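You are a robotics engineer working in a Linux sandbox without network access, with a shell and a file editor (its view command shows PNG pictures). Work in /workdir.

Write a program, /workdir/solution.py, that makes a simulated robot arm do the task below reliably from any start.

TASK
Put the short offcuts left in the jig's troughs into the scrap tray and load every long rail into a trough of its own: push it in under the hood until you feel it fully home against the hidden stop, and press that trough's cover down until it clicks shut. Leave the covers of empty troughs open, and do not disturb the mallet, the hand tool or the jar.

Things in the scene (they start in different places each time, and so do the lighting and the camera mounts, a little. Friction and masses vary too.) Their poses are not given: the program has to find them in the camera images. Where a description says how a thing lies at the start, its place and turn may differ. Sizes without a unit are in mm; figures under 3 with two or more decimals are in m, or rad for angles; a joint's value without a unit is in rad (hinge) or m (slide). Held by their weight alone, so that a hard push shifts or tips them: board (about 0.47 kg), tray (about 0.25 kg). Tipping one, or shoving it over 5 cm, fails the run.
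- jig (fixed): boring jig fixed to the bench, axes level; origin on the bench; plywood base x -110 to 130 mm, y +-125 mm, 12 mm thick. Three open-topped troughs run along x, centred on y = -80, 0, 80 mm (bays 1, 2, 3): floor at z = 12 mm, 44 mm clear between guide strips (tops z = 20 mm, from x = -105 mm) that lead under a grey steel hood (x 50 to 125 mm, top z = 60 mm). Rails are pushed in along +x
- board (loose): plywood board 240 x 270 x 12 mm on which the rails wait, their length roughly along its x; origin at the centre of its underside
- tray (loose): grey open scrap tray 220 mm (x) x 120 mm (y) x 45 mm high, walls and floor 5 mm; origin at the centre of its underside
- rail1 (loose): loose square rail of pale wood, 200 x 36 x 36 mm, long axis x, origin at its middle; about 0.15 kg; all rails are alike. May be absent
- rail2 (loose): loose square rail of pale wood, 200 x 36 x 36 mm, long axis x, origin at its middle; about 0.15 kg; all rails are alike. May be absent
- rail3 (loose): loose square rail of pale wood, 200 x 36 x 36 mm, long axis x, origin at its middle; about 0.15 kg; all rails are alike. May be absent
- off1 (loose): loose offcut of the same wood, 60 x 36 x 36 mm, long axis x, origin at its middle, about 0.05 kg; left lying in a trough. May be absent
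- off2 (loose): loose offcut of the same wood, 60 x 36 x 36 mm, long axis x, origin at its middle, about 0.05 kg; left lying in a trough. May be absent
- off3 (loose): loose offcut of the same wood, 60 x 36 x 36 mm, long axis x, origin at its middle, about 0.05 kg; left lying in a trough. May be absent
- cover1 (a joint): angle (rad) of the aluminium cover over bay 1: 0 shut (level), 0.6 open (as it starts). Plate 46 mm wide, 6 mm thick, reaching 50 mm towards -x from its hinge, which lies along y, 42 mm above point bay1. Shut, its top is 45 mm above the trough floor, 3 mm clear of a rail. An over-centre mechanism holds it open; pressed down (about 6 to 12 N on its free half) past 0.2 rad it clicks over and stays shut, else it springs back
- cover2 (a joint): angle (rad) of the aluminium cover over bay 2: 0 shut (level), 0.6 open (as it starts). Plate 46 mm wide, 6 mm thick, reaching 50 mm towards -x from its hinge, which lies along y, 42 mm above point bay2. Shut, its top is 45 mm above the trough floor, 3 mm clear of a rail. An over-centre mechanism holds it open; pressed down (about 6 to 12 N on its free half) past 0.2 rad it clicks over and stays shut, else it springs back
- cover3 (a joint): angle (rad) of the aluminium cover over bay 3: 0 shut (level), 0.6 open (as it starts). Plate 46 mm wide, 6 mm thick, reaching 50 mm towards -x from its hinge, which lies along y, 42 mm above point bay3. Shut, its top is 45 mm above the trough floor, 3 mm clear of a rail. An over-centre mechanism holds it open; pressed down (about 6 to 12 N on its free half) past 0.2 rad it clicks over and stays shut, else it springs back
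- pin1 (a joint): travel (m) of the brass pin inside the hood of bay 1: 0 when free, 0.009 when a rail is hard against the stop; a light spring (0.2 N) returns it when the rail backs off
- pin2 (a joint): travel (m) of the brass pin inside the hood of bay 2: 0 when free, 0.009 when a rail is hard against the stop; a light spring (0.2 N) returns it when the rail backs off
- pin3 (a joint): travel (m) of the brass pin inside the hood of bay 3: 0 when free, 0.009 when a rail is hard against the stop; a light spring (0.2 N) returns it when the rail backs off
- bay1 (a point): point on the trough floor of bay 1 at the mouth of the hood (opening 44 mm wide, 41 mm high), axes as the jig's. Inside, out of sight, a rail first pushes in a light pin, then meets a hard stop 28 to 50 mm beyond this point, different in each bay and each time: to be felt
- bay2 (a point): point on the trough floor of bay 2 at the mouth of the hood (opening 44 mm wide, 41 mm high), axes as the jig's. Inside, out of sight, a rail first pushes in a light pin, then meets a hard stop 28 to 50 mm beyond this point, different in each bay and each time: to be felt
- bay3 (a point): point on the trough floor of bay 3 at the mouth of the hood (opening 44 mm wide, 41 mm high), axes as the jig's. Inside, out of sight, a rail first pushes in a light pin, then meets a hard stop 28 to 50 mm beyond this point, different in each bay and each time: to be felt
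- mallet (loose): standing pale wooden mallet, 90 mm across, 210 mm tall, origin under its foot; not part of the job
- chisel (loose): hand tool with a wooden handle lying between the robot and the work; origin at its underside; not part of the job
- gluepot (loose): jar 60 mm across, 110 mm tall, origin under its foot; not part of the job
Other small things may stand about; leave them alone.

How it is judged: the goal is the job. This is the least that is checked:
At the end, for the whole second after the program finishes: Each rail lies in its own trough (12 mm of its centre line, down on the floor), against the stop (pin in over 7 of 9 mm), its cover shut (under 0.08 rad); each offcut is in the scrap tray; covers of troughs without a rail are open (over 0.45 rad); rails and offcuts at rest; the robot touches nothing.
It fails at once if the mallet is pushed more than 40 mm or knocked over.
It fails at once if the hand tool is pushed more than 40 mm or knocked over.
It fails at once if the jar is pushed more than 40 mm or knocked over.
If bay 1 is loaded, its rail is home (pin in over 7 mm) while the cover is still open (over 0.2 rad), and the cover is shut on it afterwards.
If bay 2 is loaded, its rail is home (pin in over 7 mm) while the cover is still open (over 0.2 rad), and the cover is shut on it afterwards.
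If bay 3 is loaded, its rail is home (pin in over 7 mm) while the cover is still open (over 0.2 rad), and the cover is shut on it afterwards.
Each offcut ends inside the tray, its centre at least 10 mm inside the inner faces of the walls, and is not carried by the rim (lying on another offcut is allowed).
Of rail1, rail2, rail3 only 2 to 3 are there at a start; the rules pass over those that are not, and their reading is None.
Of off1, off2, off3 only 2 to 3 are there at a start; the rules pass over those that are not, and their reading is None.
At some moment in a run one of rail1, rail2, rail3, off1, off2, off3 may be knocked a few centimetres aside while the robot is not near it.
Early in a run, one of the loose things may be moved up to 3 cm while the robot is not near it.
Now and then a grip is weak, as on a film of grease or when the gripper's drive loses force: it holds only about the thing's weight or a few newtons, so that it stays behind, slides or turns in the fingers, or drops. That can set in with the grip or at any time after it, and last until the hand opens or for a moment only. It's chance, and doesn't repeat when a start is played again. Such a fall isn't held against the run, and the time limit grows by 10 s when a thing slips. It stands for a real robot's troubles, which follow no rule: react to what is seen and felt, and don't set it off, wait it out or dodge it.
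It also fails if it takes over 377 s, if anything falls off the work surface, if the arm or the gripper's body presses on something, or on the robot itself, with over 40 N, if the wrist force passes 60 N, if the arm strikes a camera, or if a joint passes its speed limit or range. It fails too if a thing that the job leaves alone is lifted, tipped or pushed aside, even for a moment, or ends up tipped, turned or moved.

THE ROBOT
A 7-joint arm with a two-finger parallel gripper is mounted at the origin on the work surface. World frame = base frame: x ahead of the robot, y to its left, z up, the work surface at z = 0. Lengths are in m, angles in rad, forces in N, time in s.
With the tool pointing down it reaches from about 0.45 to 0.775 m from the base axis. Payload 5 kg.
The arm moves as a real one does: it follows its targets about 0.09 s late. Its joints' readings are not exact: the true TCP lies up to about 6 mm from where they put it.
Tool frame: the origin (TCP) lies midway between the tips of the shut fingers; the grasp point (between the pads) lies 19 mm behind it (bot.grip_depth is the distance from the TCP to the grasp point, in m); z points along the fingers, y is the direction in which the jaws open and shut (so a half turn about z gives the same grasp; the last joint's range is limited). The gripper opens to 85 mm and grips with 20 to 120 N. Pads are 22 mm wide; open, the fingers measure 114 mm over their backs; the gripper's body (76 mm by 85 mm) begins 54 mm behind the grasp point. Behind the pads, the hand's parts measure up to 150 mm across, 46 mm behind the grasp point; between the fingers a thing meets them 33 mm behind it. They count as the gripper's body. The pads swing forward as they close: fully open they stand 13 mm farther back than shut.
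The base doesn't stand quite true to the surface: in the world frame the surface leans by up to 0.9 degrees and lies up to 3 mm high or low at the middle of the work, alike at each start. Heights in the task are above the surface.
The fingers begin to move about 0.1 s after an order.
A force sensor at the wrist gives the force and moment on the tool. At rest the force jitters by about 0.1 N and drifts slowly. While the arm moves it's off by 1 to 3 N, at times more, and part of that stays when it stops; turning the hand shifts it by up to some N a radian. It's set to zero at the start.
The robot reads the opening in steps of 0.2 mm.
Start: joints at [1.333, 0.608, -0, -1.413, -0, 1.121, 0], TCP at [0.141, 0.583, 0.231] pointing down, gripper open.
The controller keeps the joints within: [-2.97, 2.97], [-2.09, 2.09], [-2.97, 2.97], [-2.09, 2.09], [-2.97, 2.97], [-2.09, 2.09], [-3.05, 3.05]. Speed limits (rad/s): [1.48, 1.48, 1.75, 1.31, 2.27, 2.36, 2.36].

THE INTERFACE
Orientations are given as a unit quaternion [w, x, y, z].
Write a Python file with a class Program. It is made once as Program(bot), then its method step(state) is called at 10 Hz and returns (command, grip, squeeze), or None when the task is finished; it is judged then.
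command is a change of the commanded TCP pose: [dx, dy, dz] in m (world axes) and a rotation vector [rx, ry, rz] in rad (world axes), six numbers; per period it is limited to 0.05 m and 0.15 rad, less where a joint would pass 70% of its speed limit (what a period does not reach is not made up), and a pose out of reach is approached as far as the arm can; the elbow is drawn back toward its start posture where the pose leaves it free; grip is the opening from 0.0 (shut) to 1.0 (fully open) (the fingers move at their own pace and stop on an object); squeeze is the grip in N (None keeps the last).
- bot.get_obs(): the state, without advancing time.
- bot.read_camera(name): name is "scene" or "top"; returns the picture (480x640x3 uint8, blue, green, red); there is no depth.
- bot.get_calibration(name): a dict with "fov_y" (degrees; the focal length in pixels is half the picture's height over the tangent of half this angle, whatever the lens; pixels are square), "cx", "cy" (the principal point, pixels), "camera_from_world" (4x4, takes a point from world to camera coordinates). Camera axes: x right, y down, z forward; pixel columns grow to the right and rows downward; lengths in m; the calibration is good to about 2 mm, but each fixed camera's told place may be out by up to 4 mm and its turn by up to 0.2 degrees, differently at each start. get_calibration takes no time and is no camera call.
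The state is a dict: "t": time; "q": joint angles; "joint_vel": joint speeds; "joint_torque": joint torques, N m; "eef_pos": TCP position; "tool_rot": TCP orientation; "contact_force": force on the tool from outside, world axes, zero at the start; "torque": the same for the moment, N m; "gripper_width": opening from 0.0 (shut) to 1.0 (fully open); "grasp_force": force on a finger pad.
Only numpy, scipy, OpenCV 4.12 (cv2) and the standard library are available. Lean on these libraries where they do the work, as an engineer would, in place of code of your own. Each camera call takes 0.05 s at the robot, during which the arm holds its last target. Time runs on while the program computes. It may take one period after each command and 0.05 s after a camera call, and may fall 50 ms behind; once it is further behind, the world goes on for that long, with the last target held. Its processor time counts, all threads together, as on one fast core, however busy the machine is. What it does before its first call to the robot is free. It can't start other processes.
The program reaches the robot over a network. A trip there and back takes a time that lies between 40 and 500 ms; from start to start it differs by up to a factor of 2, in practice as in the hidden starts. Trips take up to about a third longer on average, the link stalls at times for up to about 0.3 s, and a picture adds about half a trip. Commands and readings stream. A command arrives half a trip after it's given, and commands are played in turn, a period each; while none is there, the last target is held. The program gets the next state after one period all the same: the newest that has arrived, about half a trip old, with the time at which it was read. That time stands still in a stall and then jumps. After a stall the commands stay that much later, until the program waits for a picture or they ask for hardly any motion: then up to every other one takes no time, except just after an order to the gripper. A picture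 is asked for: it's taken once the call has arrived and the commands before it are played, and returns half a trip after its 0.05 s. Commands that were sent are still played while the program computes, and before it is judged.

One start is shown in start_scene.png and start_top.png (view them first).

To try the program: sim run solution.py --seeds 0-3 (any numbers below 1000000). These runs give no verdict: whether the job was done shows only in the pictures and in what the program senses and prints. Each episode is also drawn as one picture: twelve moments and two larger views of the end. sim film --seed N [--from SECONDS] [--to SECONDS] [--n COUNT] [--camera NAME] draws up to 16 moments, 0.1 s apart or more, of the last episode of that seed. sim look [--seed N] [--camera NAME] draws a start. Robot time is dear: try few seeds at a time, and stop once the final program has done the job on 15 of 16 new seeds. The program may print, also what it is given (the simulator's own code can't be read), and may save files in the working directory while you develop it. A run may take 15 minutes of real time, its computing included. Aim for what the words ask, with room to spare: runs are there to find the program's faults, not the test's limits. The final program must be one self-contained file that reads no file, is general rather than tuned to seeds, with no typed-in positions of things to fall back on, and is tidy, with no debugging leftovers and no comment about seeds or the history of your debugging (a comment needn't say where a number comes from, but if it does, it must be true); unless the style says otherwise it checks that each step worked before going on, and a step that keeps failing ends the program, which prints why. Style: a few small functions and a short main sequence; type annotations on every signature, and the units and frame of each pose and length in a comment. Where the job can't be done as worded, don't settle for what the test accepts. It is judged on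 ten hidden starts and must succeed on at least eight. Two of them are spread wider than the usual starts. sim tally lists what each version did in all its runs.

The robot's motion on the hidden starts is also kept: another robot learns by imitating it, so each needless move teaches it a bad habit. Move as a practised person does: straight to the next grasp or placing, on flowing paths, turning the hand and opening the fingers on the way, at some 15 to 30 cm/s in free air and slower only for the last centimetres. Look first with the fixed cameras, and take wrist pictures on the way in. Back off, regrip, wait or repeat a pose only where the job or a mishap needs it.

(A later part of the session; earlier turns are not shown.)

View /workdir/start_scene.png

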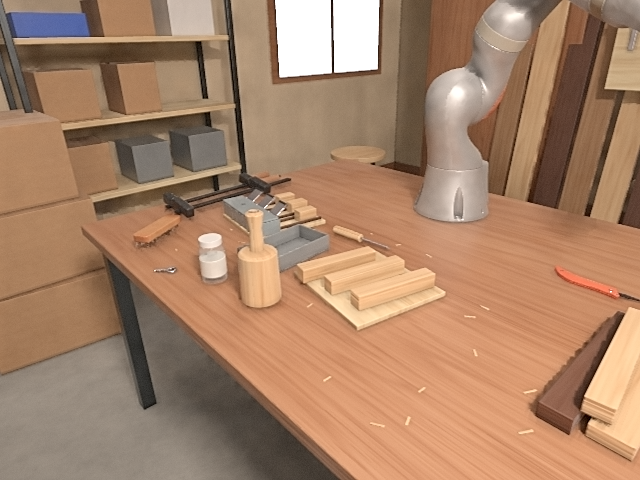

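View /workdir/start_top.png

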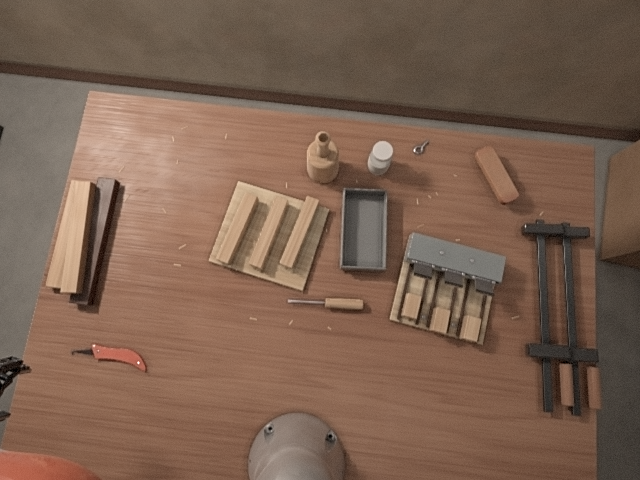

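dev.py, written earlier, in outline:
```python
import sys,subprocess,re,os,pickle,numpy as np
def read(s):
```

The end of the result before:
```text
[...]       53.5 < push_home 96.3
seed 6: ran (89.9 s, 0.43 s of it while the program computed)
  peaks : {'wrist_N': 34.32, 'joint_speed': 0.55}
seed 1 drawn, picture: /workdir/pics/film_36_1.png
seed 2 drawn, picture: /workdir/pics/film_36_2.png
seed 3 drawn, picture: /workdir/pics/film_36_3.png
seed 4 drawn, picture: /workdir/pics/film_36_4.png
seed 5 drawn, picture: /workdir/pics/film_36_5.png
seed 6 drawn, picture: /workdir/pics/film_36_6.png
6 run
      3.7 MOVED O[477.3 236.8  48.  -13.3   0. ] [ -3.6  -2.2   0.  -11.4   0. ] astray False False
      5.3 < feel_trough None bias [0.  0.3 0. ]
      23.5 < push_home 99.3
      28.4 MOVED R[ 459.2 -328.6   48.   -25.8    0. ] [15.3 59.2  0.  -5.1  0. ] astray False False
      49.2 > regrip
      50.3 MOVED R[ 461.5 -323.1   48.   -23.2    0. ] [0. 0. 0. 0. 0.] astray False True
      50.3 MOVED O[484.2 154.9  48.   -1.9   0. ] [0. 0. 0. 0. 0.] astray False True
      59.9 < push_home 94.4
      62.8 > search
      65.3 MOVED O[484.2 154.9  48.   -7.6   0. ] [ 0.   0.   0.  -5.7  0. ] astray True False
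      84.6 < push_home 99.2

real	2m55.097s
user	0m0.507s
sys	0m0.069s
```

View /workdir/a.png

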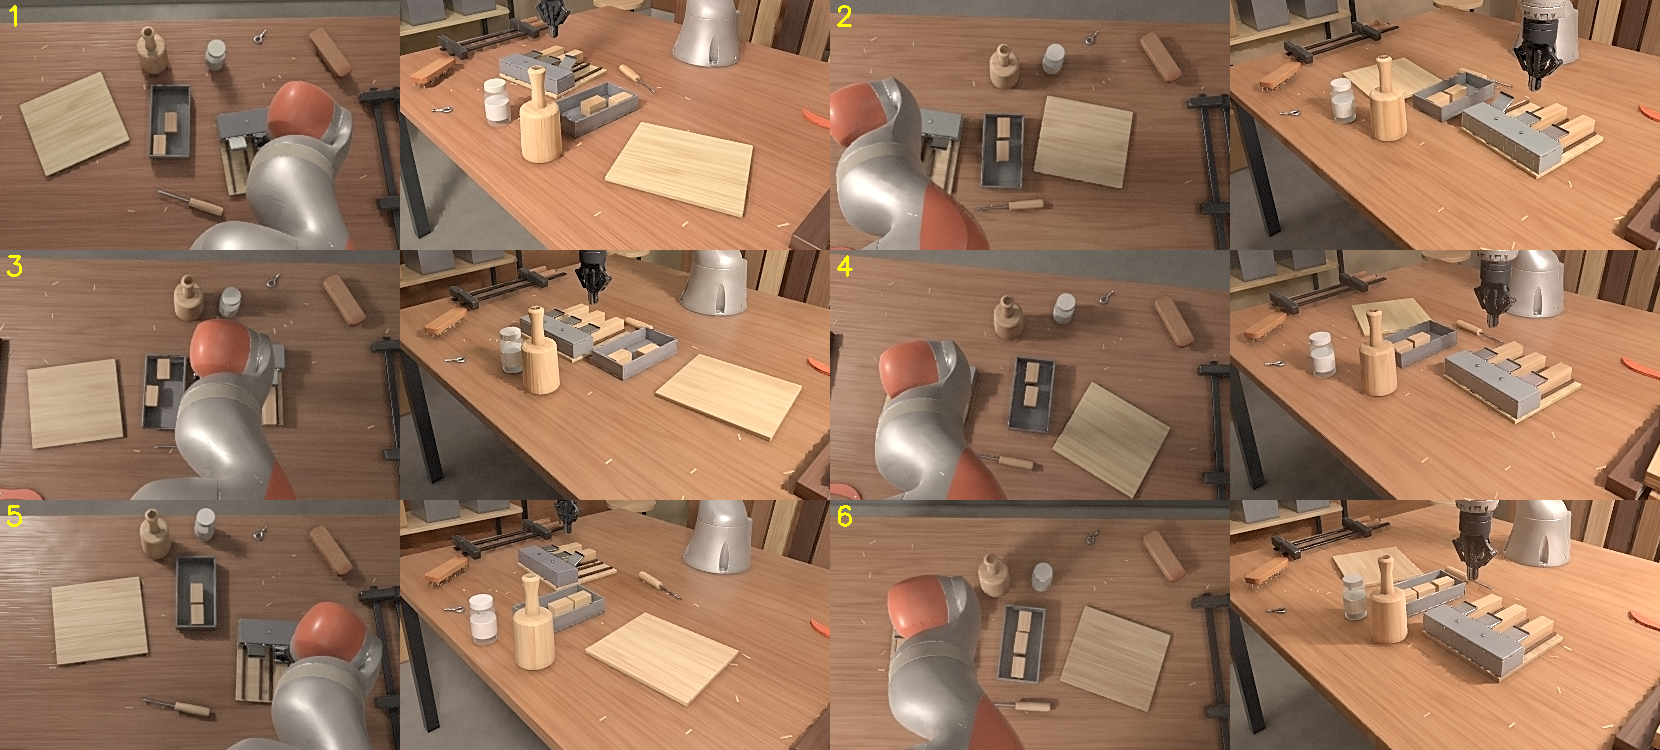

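```bash
cd /workdir; cat > pics.py <<'E'
import sys,cv2,numpy as np
from dev import read
O=[]
for a in sys.argv[1:]:
    s,t=a.split(':');P=[x for x in read(s) if x[0]=='pic' and x[2]=='top']
    for p in (P if t=='all' else [min(P,key=lambda x:abs(x[1]-float(t)))]):
        o=p[3][100:400,110:540].copy();cv2.putText(o,f'{s}:{p[1]:.1f}',(5,20),0,.6,(0,255,255),1);O.append(o)
n=3 if len(O)<=9 else 4
while len(O)%n:O.append(O[0]*0)
cv2.imwrite('a.png',cv2.resize(np.vstack([np.hstack(O[i:i+n]) for i in range(0,len(O),n)]),None,fx=4/n,fy=4/n,interpolation=cv2.INTER_CUBIC))
E
python3 pics.py 2:3.8 2:8.3 3:12.9 6:50.3 6:28.4 1:all 3:all; python3 dev.py rows 1 4.3 6.2; python3 dev.py rows 4 12.5 13.8;python3 dev.py rows 6 35 53 | awk 'NR%2==0 || /[<>]/'; sim tally
```

View /workdir/a.png

```text
4.37 [-56.0  -0.2  44.4] 0.000 [-56.7   3.0  86.8] F [ 0.2 -1.6  1.6] Ty 0.00 w67.5 0
4.47 [-56.0  -0.2  37.4] 0.000 [-56.1   0.2  72.0] F [-0.4 -0.1 -0.7] Ty -0.02 w67.5 0
4.56 [-56.0  -0.2  32.7] 0.000 [-56.0  -0.3  59.6] F [-0.1  0.1 -0.2] Ty -0.03 w67.5 0
4.67 [-56.0  -0.2  30.0] 0.000 [-56.1  -0.3  47.9] F [-0.3 -0.1 -1.1] Ty 0.00 w67.5 0
4.76 [-56.0  -0.2  29.1] 0.000 [-56.1  -0.2  40.6] F [-0.2 -0.2 -0.2] Ty -0.02 w67.5 0
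4.85 [-56.0  -0.2  29.0] 0.000 [-56.1  -0.2  35.2] F [0.0 0.0 0.0] Ty -0.02 w67.5 0
4.96 [-56.0  -0.2  29.0] 0.000 [-56.1  -0.2  31.2] F [-1.0 -0.2 -0.6] Ty -0.00 w67.5 0
5.1 look RR-- tray
5.06 [-56.0  -0.2  29.0] 0.000 [-56.0  -0.2  29.5] F [-0.6  0.4  0.2] Ty -0.02 w67.5 0
5.4 < pick [-0.2 -0.2 -0.2]
5.4 > feel_trough
5.42 [-56.0  -0.2  30.0] 0.000 [-55.8  -1.5  29.3] F [-13.3 -34.5  27.4] Ty 2.64 w40.0 17
5.54 [-56.0   0.0  30.0] 0.000 [-55.7  -3.5  29.9] F [-10.1 -32.2  23.7] Ty 2.11 w35.7 18
5.6 < feel_trough None bias [ 1.2 -8.7  0. ]
5.64 [-56.0   0.0  31.2] 0.000 [-55.7   5.3  30.1] F [ -9.3 -31.9  19.4] Ty 1.90 w35.5 18
5.74 [-56.0   0.0  35.9] 0.000 [-55.6   5.5  30.4] F [ -0.5 -13.2  -0.4] Ty -0.06 w35.7 21
5.83 [-56.0   0.0  45.7] 0.000 [-56.0   1.9  30.1] F [-0.4 -1.0 -0.3] Ty -0.02 w35.7 1
5.94 [-56.0  -0.0  60.3] 0.000 [-56.1   0.1  31.2] F [-0.9  0.5 -0.9] Ty -0.01 w35.7 1
6.04 [-56.0  -0.0  77.7] 0.000 [-56.1   0.1  35.4] F [-0.4 -0.1 -1.6] Ty -0.02 w35.3 28
6.10 [-55.9   0.2  95.5] 0.000 [-56.1   0.1  40.0] F [-0.8  0.6 -1.1] Ty 0.01 w35.3 28
12.9 < pick [ 0.3  0.7 -0.4]
12.9 > insert_rail
12.94 [ -21.6 -634.2   30.8] 0.000 [ -21.5 -634.3   29.1] F [-0.8  0.5 14.9] Ty 0.30 w35.1 39
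13.05 [ -21.6 -634.2   37.1] 0.000 [ -21.4 -634.3   29.2] F [-0.6  1.0  8.3] Ty 0.16 w35.1 40
13.16 [ -21.6 -634.2   48.8] 0.000 [ -21.4 -634.3   29.1] F [0.9 1.3 4.1] Ty -0.11 w35.1 41
13.26 [ -21.6 -634.2   65.0] 0.000 [ -21.6 -634.2   29.5] F [ 0.2  1.2 -0.6] Ty 0.00 w35.7 5
13.35 [ -21.6 -634.2   83.0] 0.000 [ -21.7 -634.1   31.8] F [-0.5  0.9 -0.7] Ty -0.00 w35.7 4
13.43 [ -21.7 -633.1  100.3] 0.000 [ -21.7 -634.1   37.0] F [ 0.2  1.5 -2.0] Ty 0.01 w35.7 3
13.54 [ -22.6 -627.7  114.8] 0.001 [ -21.6 -634.2   48.0] F [ 0.5  0.5 -2.4] Ty -0.01 w35.7 2
13.7 < insert_rail False
13.7 < load_rail False
13.7 > search
13.66 [ -22.6 -627.2  116.4] 0.001 [ -21.6 -634.2   65.0] F [-0.4  1.0 -0.3] Ty -0.03 w21.2 0
13.76 [ -22.1 -623.4  120.5] 0.001 [ -21.5 -634.1   82.6] F [-0.5 -0.2 -0.3] Ty -0.02 w5.1 0
35.0 look R-O tray
35.6 < pick [-0.1 -0.7 -0.1]
35.6 > insert_rail
35.58 [ -91.2 -548.5   30.8] 0.000 [ -91.2 -548.5   29.0] F [-3.9  3.2 40.9] Ty 0.52 w35.3 33
35.78 [ -91.2 -548.5   48.8] 0.000 [ -91.1 -548.5   29.1] F [ 0.5 -0.1  3.9] Ty -0.08 w35.1 40
35.96 [ -91.2 -548.5   83.0] 0.000 [ -91.3 -548.5   30.5] F [ 0.1 -0.1 -2.6] Ty -0.00 w35.1 40
36.19 [ -91.8 -541.9  114.9] 0.002 [ -91.3 -548.4   49.2] F [ 0.1 -0.6 -1.8] Ty 0.04 w34.9 44
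36.38 [ -94.6 -508.0  129.6] 0.012 [ -91.2 -548.4   81.1] F [-0.3 -0.8 -1.3] Ty 0.01 w34.9 44
36.40 [ -99.2 -454.0  131.7] 0.028 [ -91.2 -548.3   84.0] F [ 0.1 -1.0 -2.1] Ty 0.02 w34.9 44
36.74 [-103.9 -398.2  132.7] 0.044 [ -92.6 -529.0  124.4] F [-0.0 -4.8 -1.8] Ty 0.02 w34.9 44
36.97 [-108.6 -342.4  133.8] 0.060 [ -96.4 -484.2  130.9] F [-0.5 -0.7 -1.5] Ty 0.00 w34.9 44
37.17 [-113.4 -286.6  134.8] 0.076 [-101.2 -426.5  132.2] F [-0.1 -0.3 -1.1] Ty -0.04 w34.9 44
37.38 [-118.1 -230.8  135.8] 0.093 [-106.0 -370.7  133.2] F [ 0.6 -0.9 -2.7] Ty -0.03 w34.9 44
37.58 [-122.8 -175.0  136.8] 0.109 [-110.7 -314.9  134.2] F [ 0.5  0.1 -1.6] Ty -0.06 w34.9 44
37.79 [-127.5 -119.2  137.8] 0.125 [-115.8 -254.5  135.3] F [ 0.8 -1.2 -1.2] Ty -0.11 w34.9 44
37.99 [-132.3  -63.4  138.8] 0.141 [-120.5 -198.8  136.4] F [ 0.1 -0.5 -0.7] Ty -0.11 w34.9 44
38.19 [-136.1  -17.5  133.3] 0.155 [-125.2 -143.0  137.4] F [-0.6 -0.3 -1.2] Ty -0.15 w34.9 44
38.38 [-137.5   -0.8  108.5] 0.160 [-129.7  -89.6  138.3] F [-0.2 -1.3 -0.6] Ty -0.17 w34.9 44
38.57 [-134.7   -0.0   80.1] 0.160 [-133.9  -40.8  137.7] F [-0.1  0.8 -0.8] Ty -0.15 w34.9 44
38.73 [-125.4   -0.0   66.6] 0.160 [-136.4  -12.0  128.3] F [0.3 0.4 0.1] Ty -0.16 w34.9 44
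38.98 [-113.7   -0.0   59.0] 0.160 [-136.7   -0.1   93.5] F [-0.4 -0.5 -2.4] Ty -0.19 w34.9 44
39.18 [-104.3   -0.0   52.4] 0.151 [-130.3   -0.0   71.8] F [-0.5 -0.7 -1.9] Ty -0.19 w34.9 44
39.39 [-98.7  -0.0  47.6] 0.127 [-118.7   -0.0   62.2] F [-0.2 -0.2 -1.3] Ty -0.19 w34.9 44
39.58 [-96.3   0.0  45.5] 0.112 [-108.4    0.1   55.4] F [-2.4 -0.5  6.3] Ty -0.22 w34.9 45
39.75 [-93.3   0.0  45.7] 0.112 [-102.0    0.1   50.7] F [-1.9 -0.5  4.0] Ty -0.24 w34.9 45
39.98 [-88.9   0.0  46.1] 0.110 [-96.9   0.1  46.0] F [-2.4 -0.6  5.1] Ty -0.23 w34.9 45
40.18 [-87.4   0.0  46.2] 0.110 [-95.0   0.1  45.7] F [-2.6 -0.3  5.6] Ty -0.22 w34.9 45
40.39 [-87.3   0.0  45.9] 0.110 [-90.6   0.1  46.0] F [-2.0 -0.6  3.4] Ty -0.22 w34.9 45
40.59 [-87.3   0.0  45.3] 0.110 [-87.8   0.1  46.2] F [-1.3 -0.3  2.8] Ty -0.21 w34.9 45
40.75 [-87.3   0.0  45.3] 0.110 [-87.3   0.1  46.2] F [-1.5 -0.3  2.6] Ty -0.20 w34.9 45
40.98 [-87.3   0.0  44.8] 0.110 [-87.3   0.1  45.7] F [-1.9 -0.6  4.5] Ty -0.22 w34.9 45
41.18 [-87.3   0.0  44.5] 0.110 [-87.3   0.1  45.4] F [-2.6 -0.2  5.1] Ty -0.18 w34.9 45
41.38 [-87.3   0.0  44.2] 0.110 [-87.3   0.1  45.1] F [-2.8 -0.4  6.2] Ty -0.22 w34.9 45
41.56 [-87.3   0.0  43.8] 0.110 [-87.3   0.1  44.7] F [-2.8 -0.2  5.2] Ty -0.20 w34.9 45
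41.77 [-87.3   0.0  43.7] 0.110 [-87.3   0.1  44.6] F [-2.9 -0.1  5.7] Ty -0.17 w34.9 45
41.98 [-87.3   0.0  43.3] 0.110 [-87.3   0.1  44.2] F [-2.4  0.0  4.5] Ty -0.21 w34.9 45
42.18 [-87.3   0.0  43.0] 0.110 [-87.3   0.1  43.9] F [-2.4 -0.2  5.5] Ty -0.23 w34.9 45
42.36 [-87.3   0.0  42.8] 0.110 [-87.3   0.1  43.7] F [-2.7 -0.4  6.1] Ty -0.24 w34.9 45
42.58 [-87.3   0.0  42.3] 0.110 [-87.3   0.1  43.2] F [-2.6 -0.1  4.8] Ty -0.20 w34.9 45
42.78 [-87.3   0.0  42.1] 0.110 [-87.3   0.1  43.0] F [-2.1 -0.3  5.5] Ty -0.23 w34.9 45
42.99 [-87.3   0.0  41.7] 0.110 [-87.3   0.1  42.6] F [-2.3  0.1  4.8] Ty -0.21 w34.9 45
43.18 [-87.3   0.0  41.4] 0.110 [-87.3   0.1  42.3] F [-2.5 -0.3  5.5] Ty -0.24 w34.9 45
43.35 [-87.3   0.0  41.2] 0.110 [-87.3   0.1  42.1] F [-2.5 -0.4  6.4] Ty -0.19 w34.9 45
43.58 [-87.3   0.0  40.7] 0.110 [-87.3   0.1  41.6] F [-2.2 -0.3  5.6] Ty -0.19 w34.9 45
43.78 [-87.3   0.0  40.4] 0.110 [-87.3   0.1  41.3] F [0.1 0.3 3.3] Ty -0.48 w34.9 45
43.96 [-87.3   0.0  40.1] 0.110 [-87.3   0.1  41.0] F [-2.0 -0.1  5.1] Ty -0.23 w34.9 45
44.18 [-87.3   0.0  39.8] 0.110 [-87.3   0.1  40.7] F [-2.0 -0.5  6.0] Ty -0.24 w34.9 45
44.38 [-87.3   0.0  39.4] 0.110 [-87.3   0.1  40.3] F [-2.3 -0.0  4.4] Ty -0.20 w34.9 45
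44.52 [-87.3   0.0  39.2] 0.110 [-87.3   0.1  40.1] F [-2.1 -0.3  5.2] Ty -0.28 w34.9 45
44.78 [-87.3   0.0  38.7] 0.110 [-87.3   0.1  39.6] F [-1.9 -0.1  4.6] Ty -0.23 w34.9 45
44.98 [-87.3   0.0  38.5] 0.110 [-87.3   0.1  39.4] F [-2.4 -0.7  5.6] Ty -0.22 w34.9 45
45.16 [-87.3   0.0  38.1] 0.110 [-87.3   0.1  39.0] F [-1.2 -0.1  4.3] Ty -0.30 w34.9 45
45.38 [-87.3   0.0  37.7] 0.110 [-87.3   0.1  38.6] F [-2.0 -0.1  5.2] Ty -0.24 w34.9 45
45.55 [-87.3   0.0  37.5] 0.110 [-87.3   0.1  38.4] F [-2.2  0.0  6.4] Ty -0.25 w34.9 45
45.77 [-87.3   0.0  37.0] 0.110 [-87.3   0.1  37.9] F [-2.1 -0.1  4.9] Ty -0.22 w34.9 45
45.98 [-87.3   0.0  36.8] 0.110 [-87.3   0.1  37.7] F [-2.2 -0.1  5.7] Ty -0.24 w34.9 45
46.14 [-87.3   0.0  36.4] 0.110 [-87.3   0.1  37.3] F [-2.0 -0.1  4.6] Ty -0.22 w34.9 45
46.33 [-87.3   0.0  36.1] 0.110 [-87.3   0.1  37.0] F [-2.2 -0.3  5.4] Ty -0.26 w34.9 45
46.58 [-87.3   0.0  35.7] 0.110 [-87.3   0.1  36.6] F [-1.9  0.1  4.2] Ty -0.23 w34.9 45
46.78 [-87.3   0.0  35.4] 0.110 [-87.3   0.1  36.3] F [-2.4 -0.3  5.3] Ty -0.21 w34.9 45
46.98 [-87.3   0.0  35.1] 0.110 [-87.3   0.1  36.0] F [-0.9 -0.4  3.4] Ty -0.33 w34.9 45
47.19 [-87.3   0.0  34.6] 0.110 [-87.3   0.1  35.5] F [-2.1 -0.8  4.5] Ty -0.28 w34.9 45
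47.38 [-87.3   0.0  34.4] 0.110 [-87.3   0.1  35.3] F [-2.2 -0.4  5.4] Ty -0.30 w34.9 45
47.58 [-87.3   0.0  34.0] 0.110 [-87.3   0.1  34.9] F [-2.0 -0.3  4.6] Ty -0.26 w34.9 45
47.78 [-87.3   0.0  33.7] 0.110 [-87.3   0.1  34.6] F [-1.8 -0.6  5.4] Ty -0.29 w34.9 45
47.93 [-87.3   0.0  33.4] 0.110 [-87.3   0.1  34.3] F [-1.5 -0.4  4.2] Ty -0.27 w34.9 45
48.16 [-87.3   0.0  33.1] 0.110 [-87.3   0.1  33.9] F [-2.3 -0.4  5.8] Ty -0.29 w34.9 45
48.38 [-87.3   0.0  32.7] 0.110 [-87.3   0.1  33.6] F [-1.6  0.3  4.1] Ty -0.29 w34.9 45
48.58 [-87.3   0.0  32.4] 0.110 [-87.3   0.1  33.3] F [-1.9 -0.1  4.8] Ty -0.27 w34.9 45
48.78 [-87.3   0.0  31.9] 0.110 [-87.3   0.1  32.8] F [-1.9 -0.0  4.0] Ty -0.25 w34.9 45
48.97 [-87.3   0.0  31.6] 0.110 [-87.3   0.1  32.5] F [-1.9 -0.3  4.9] Ty -0.31 w34.9 45
49.2 > regrip
49.28 [-87.3   0.0  31.3] 0.110 [-87.3   0.1  31.8] F [-1.9 -0.4  4.5] Ty -0.29 w34.9 45
49.49 [-87.5   0.0  31.2] 0.105 [-87.3   0.1  31.5] F [-2.2 -0.5  5.2] Ty -0.31 w34.9 45
49.68 [-88.6   0.0  30.3] 0.059 [-87.4  -0.0  31.3] F [ 0.1 -0.7 -0.2] Ty -0.13 w47.9 0
49.86 [-89.8   0.0  29.2] 0.009 [-87.5  -0.0  31.2] F [ 1.0 -0.1 -0.1] Ty -0.17 w47.9 0
50.08 [-90.0   0.0  29.0] 0.000 [-88.6  -0.0  30.1] F [ 0.2 -0.3  0.1] Ty -0.07 w47.9 0
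50.3 MOVED R[ 461.5 -323.1   48.   -23.2    0. ] [0. 0. 0. 0. 0.] astray False True
50.3 look RRO tray
50.77 [-90.0   0.0  29.1] 0.000 [-89.9   0.1  29.2] F [-0.3 -0.5  6.9] Ty 0.17 w35.1 40
50.98 [-90.0   0.0  29.6] 0.000 [-89.9   0.1  29.2] F [-0.3 -0.5  7.2] Ty 0.16 w35.1 40
51.21 [-90.0   0.0  30.0] 0.000 [-90.0  -0.0  29.2] F [ 0.7 -0.4 -1.4] Ty -0.03 w35.1 40
51.2 < regrip True
51.2 < insert_rail True
51.2 > push_home
51.24 [-88.9   0.0  30.0] 0.000 [-90.0  -0.0  29.3] F [ 0.7 -0.4 -1.5] Ty 0.01 w35.1 40
51.48 [-86.9  -0.0  30.0] 0.000 [-90.0  -0.0  29.8] F [ 0.6  0.1 -1.4] Ty 0.02 w35.1 40
51.69 [-85.7  -0.0  30.0] 0.000 [-88.9  -0.0  30.0] F [ 0.3 -0.6 -1.1] Ty 0.05 w35.1 40
51.88 [-83.9  -0.0  30.0] 0.000 [-87.1  -0.0  30.0] F [-0.0 -0.4 -1.2] Ty 0.02 w35.1 40
52.08 [-82.8  -0.0  30.0] 0.000 [-86.0  -0.0  30.0] F [ 0.0  0.2 -0.9] Ty 0.03 w35.1 40
52.27 [-81.7  -0.0  30.0] 0.000 [-84.3  -0.0  30.0] F [ 0.8  0.2 -1.4] Ty 0.00 w35.1 40
52.49 [-80.5  -0.0  30.0] 0.000 [-83.7  -0.0  30.0] F [ 0.2 -0.7 -1.5] Ty 0.03 w35.1 40
52.69 [-79.0  -0.0  30.0] 0.000 [-82.2  -0.0  30.0] F [ 0.1 -0.0 -1.0] Ty 0.03 w35.1 40
52.88 [-77.5  -0.0  30.0] 0.000 [-80.7  -0.0  30.0] F [-0.0  0.0 -1.3] Ty 0.05 w35.1 40
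version 1, grab.py: 2 runs, on seeds 0-1; peak wrist force 0 N, highest fall 0 mm, largest shift of a thing to be left alone 0 mm
version 2, grab.py: 24 runs, on seeds 0-23; peak wrist force 0 N, highest fall 0 mm, largest shift of a thing to be left alone 0 mm
version 3, e1.py: 1 runs, on seeds 0; peak wrist force 60 N, highest fall 0 mm, largest shift of a thing to be left alone 0 mm
version 4, e1.py: 1 runs, on seeds 0; peak wrist force 54 N, highest fall 5 mm, largest shift of a thing to be left alone 0 mm
version 5, e2.py: 1 runs, on seeds 0; peak wrist force 3 N, highest fall 0 mm, largest shift of a thing to be left alone 0 mm
version 6, devsol.py: 1 runs, on seeds 0; peak wrist force 28 N, highest fall 2 mm, largest shift of a thing to be left alone 0 mm
version 7, devsol.py: 6 runs, on seeds 1-6; peak wrist force 42 N, highest fall 2 mm, largest shift of a thing to be left alone 0 mm
The program as it stands hasn't run.
```

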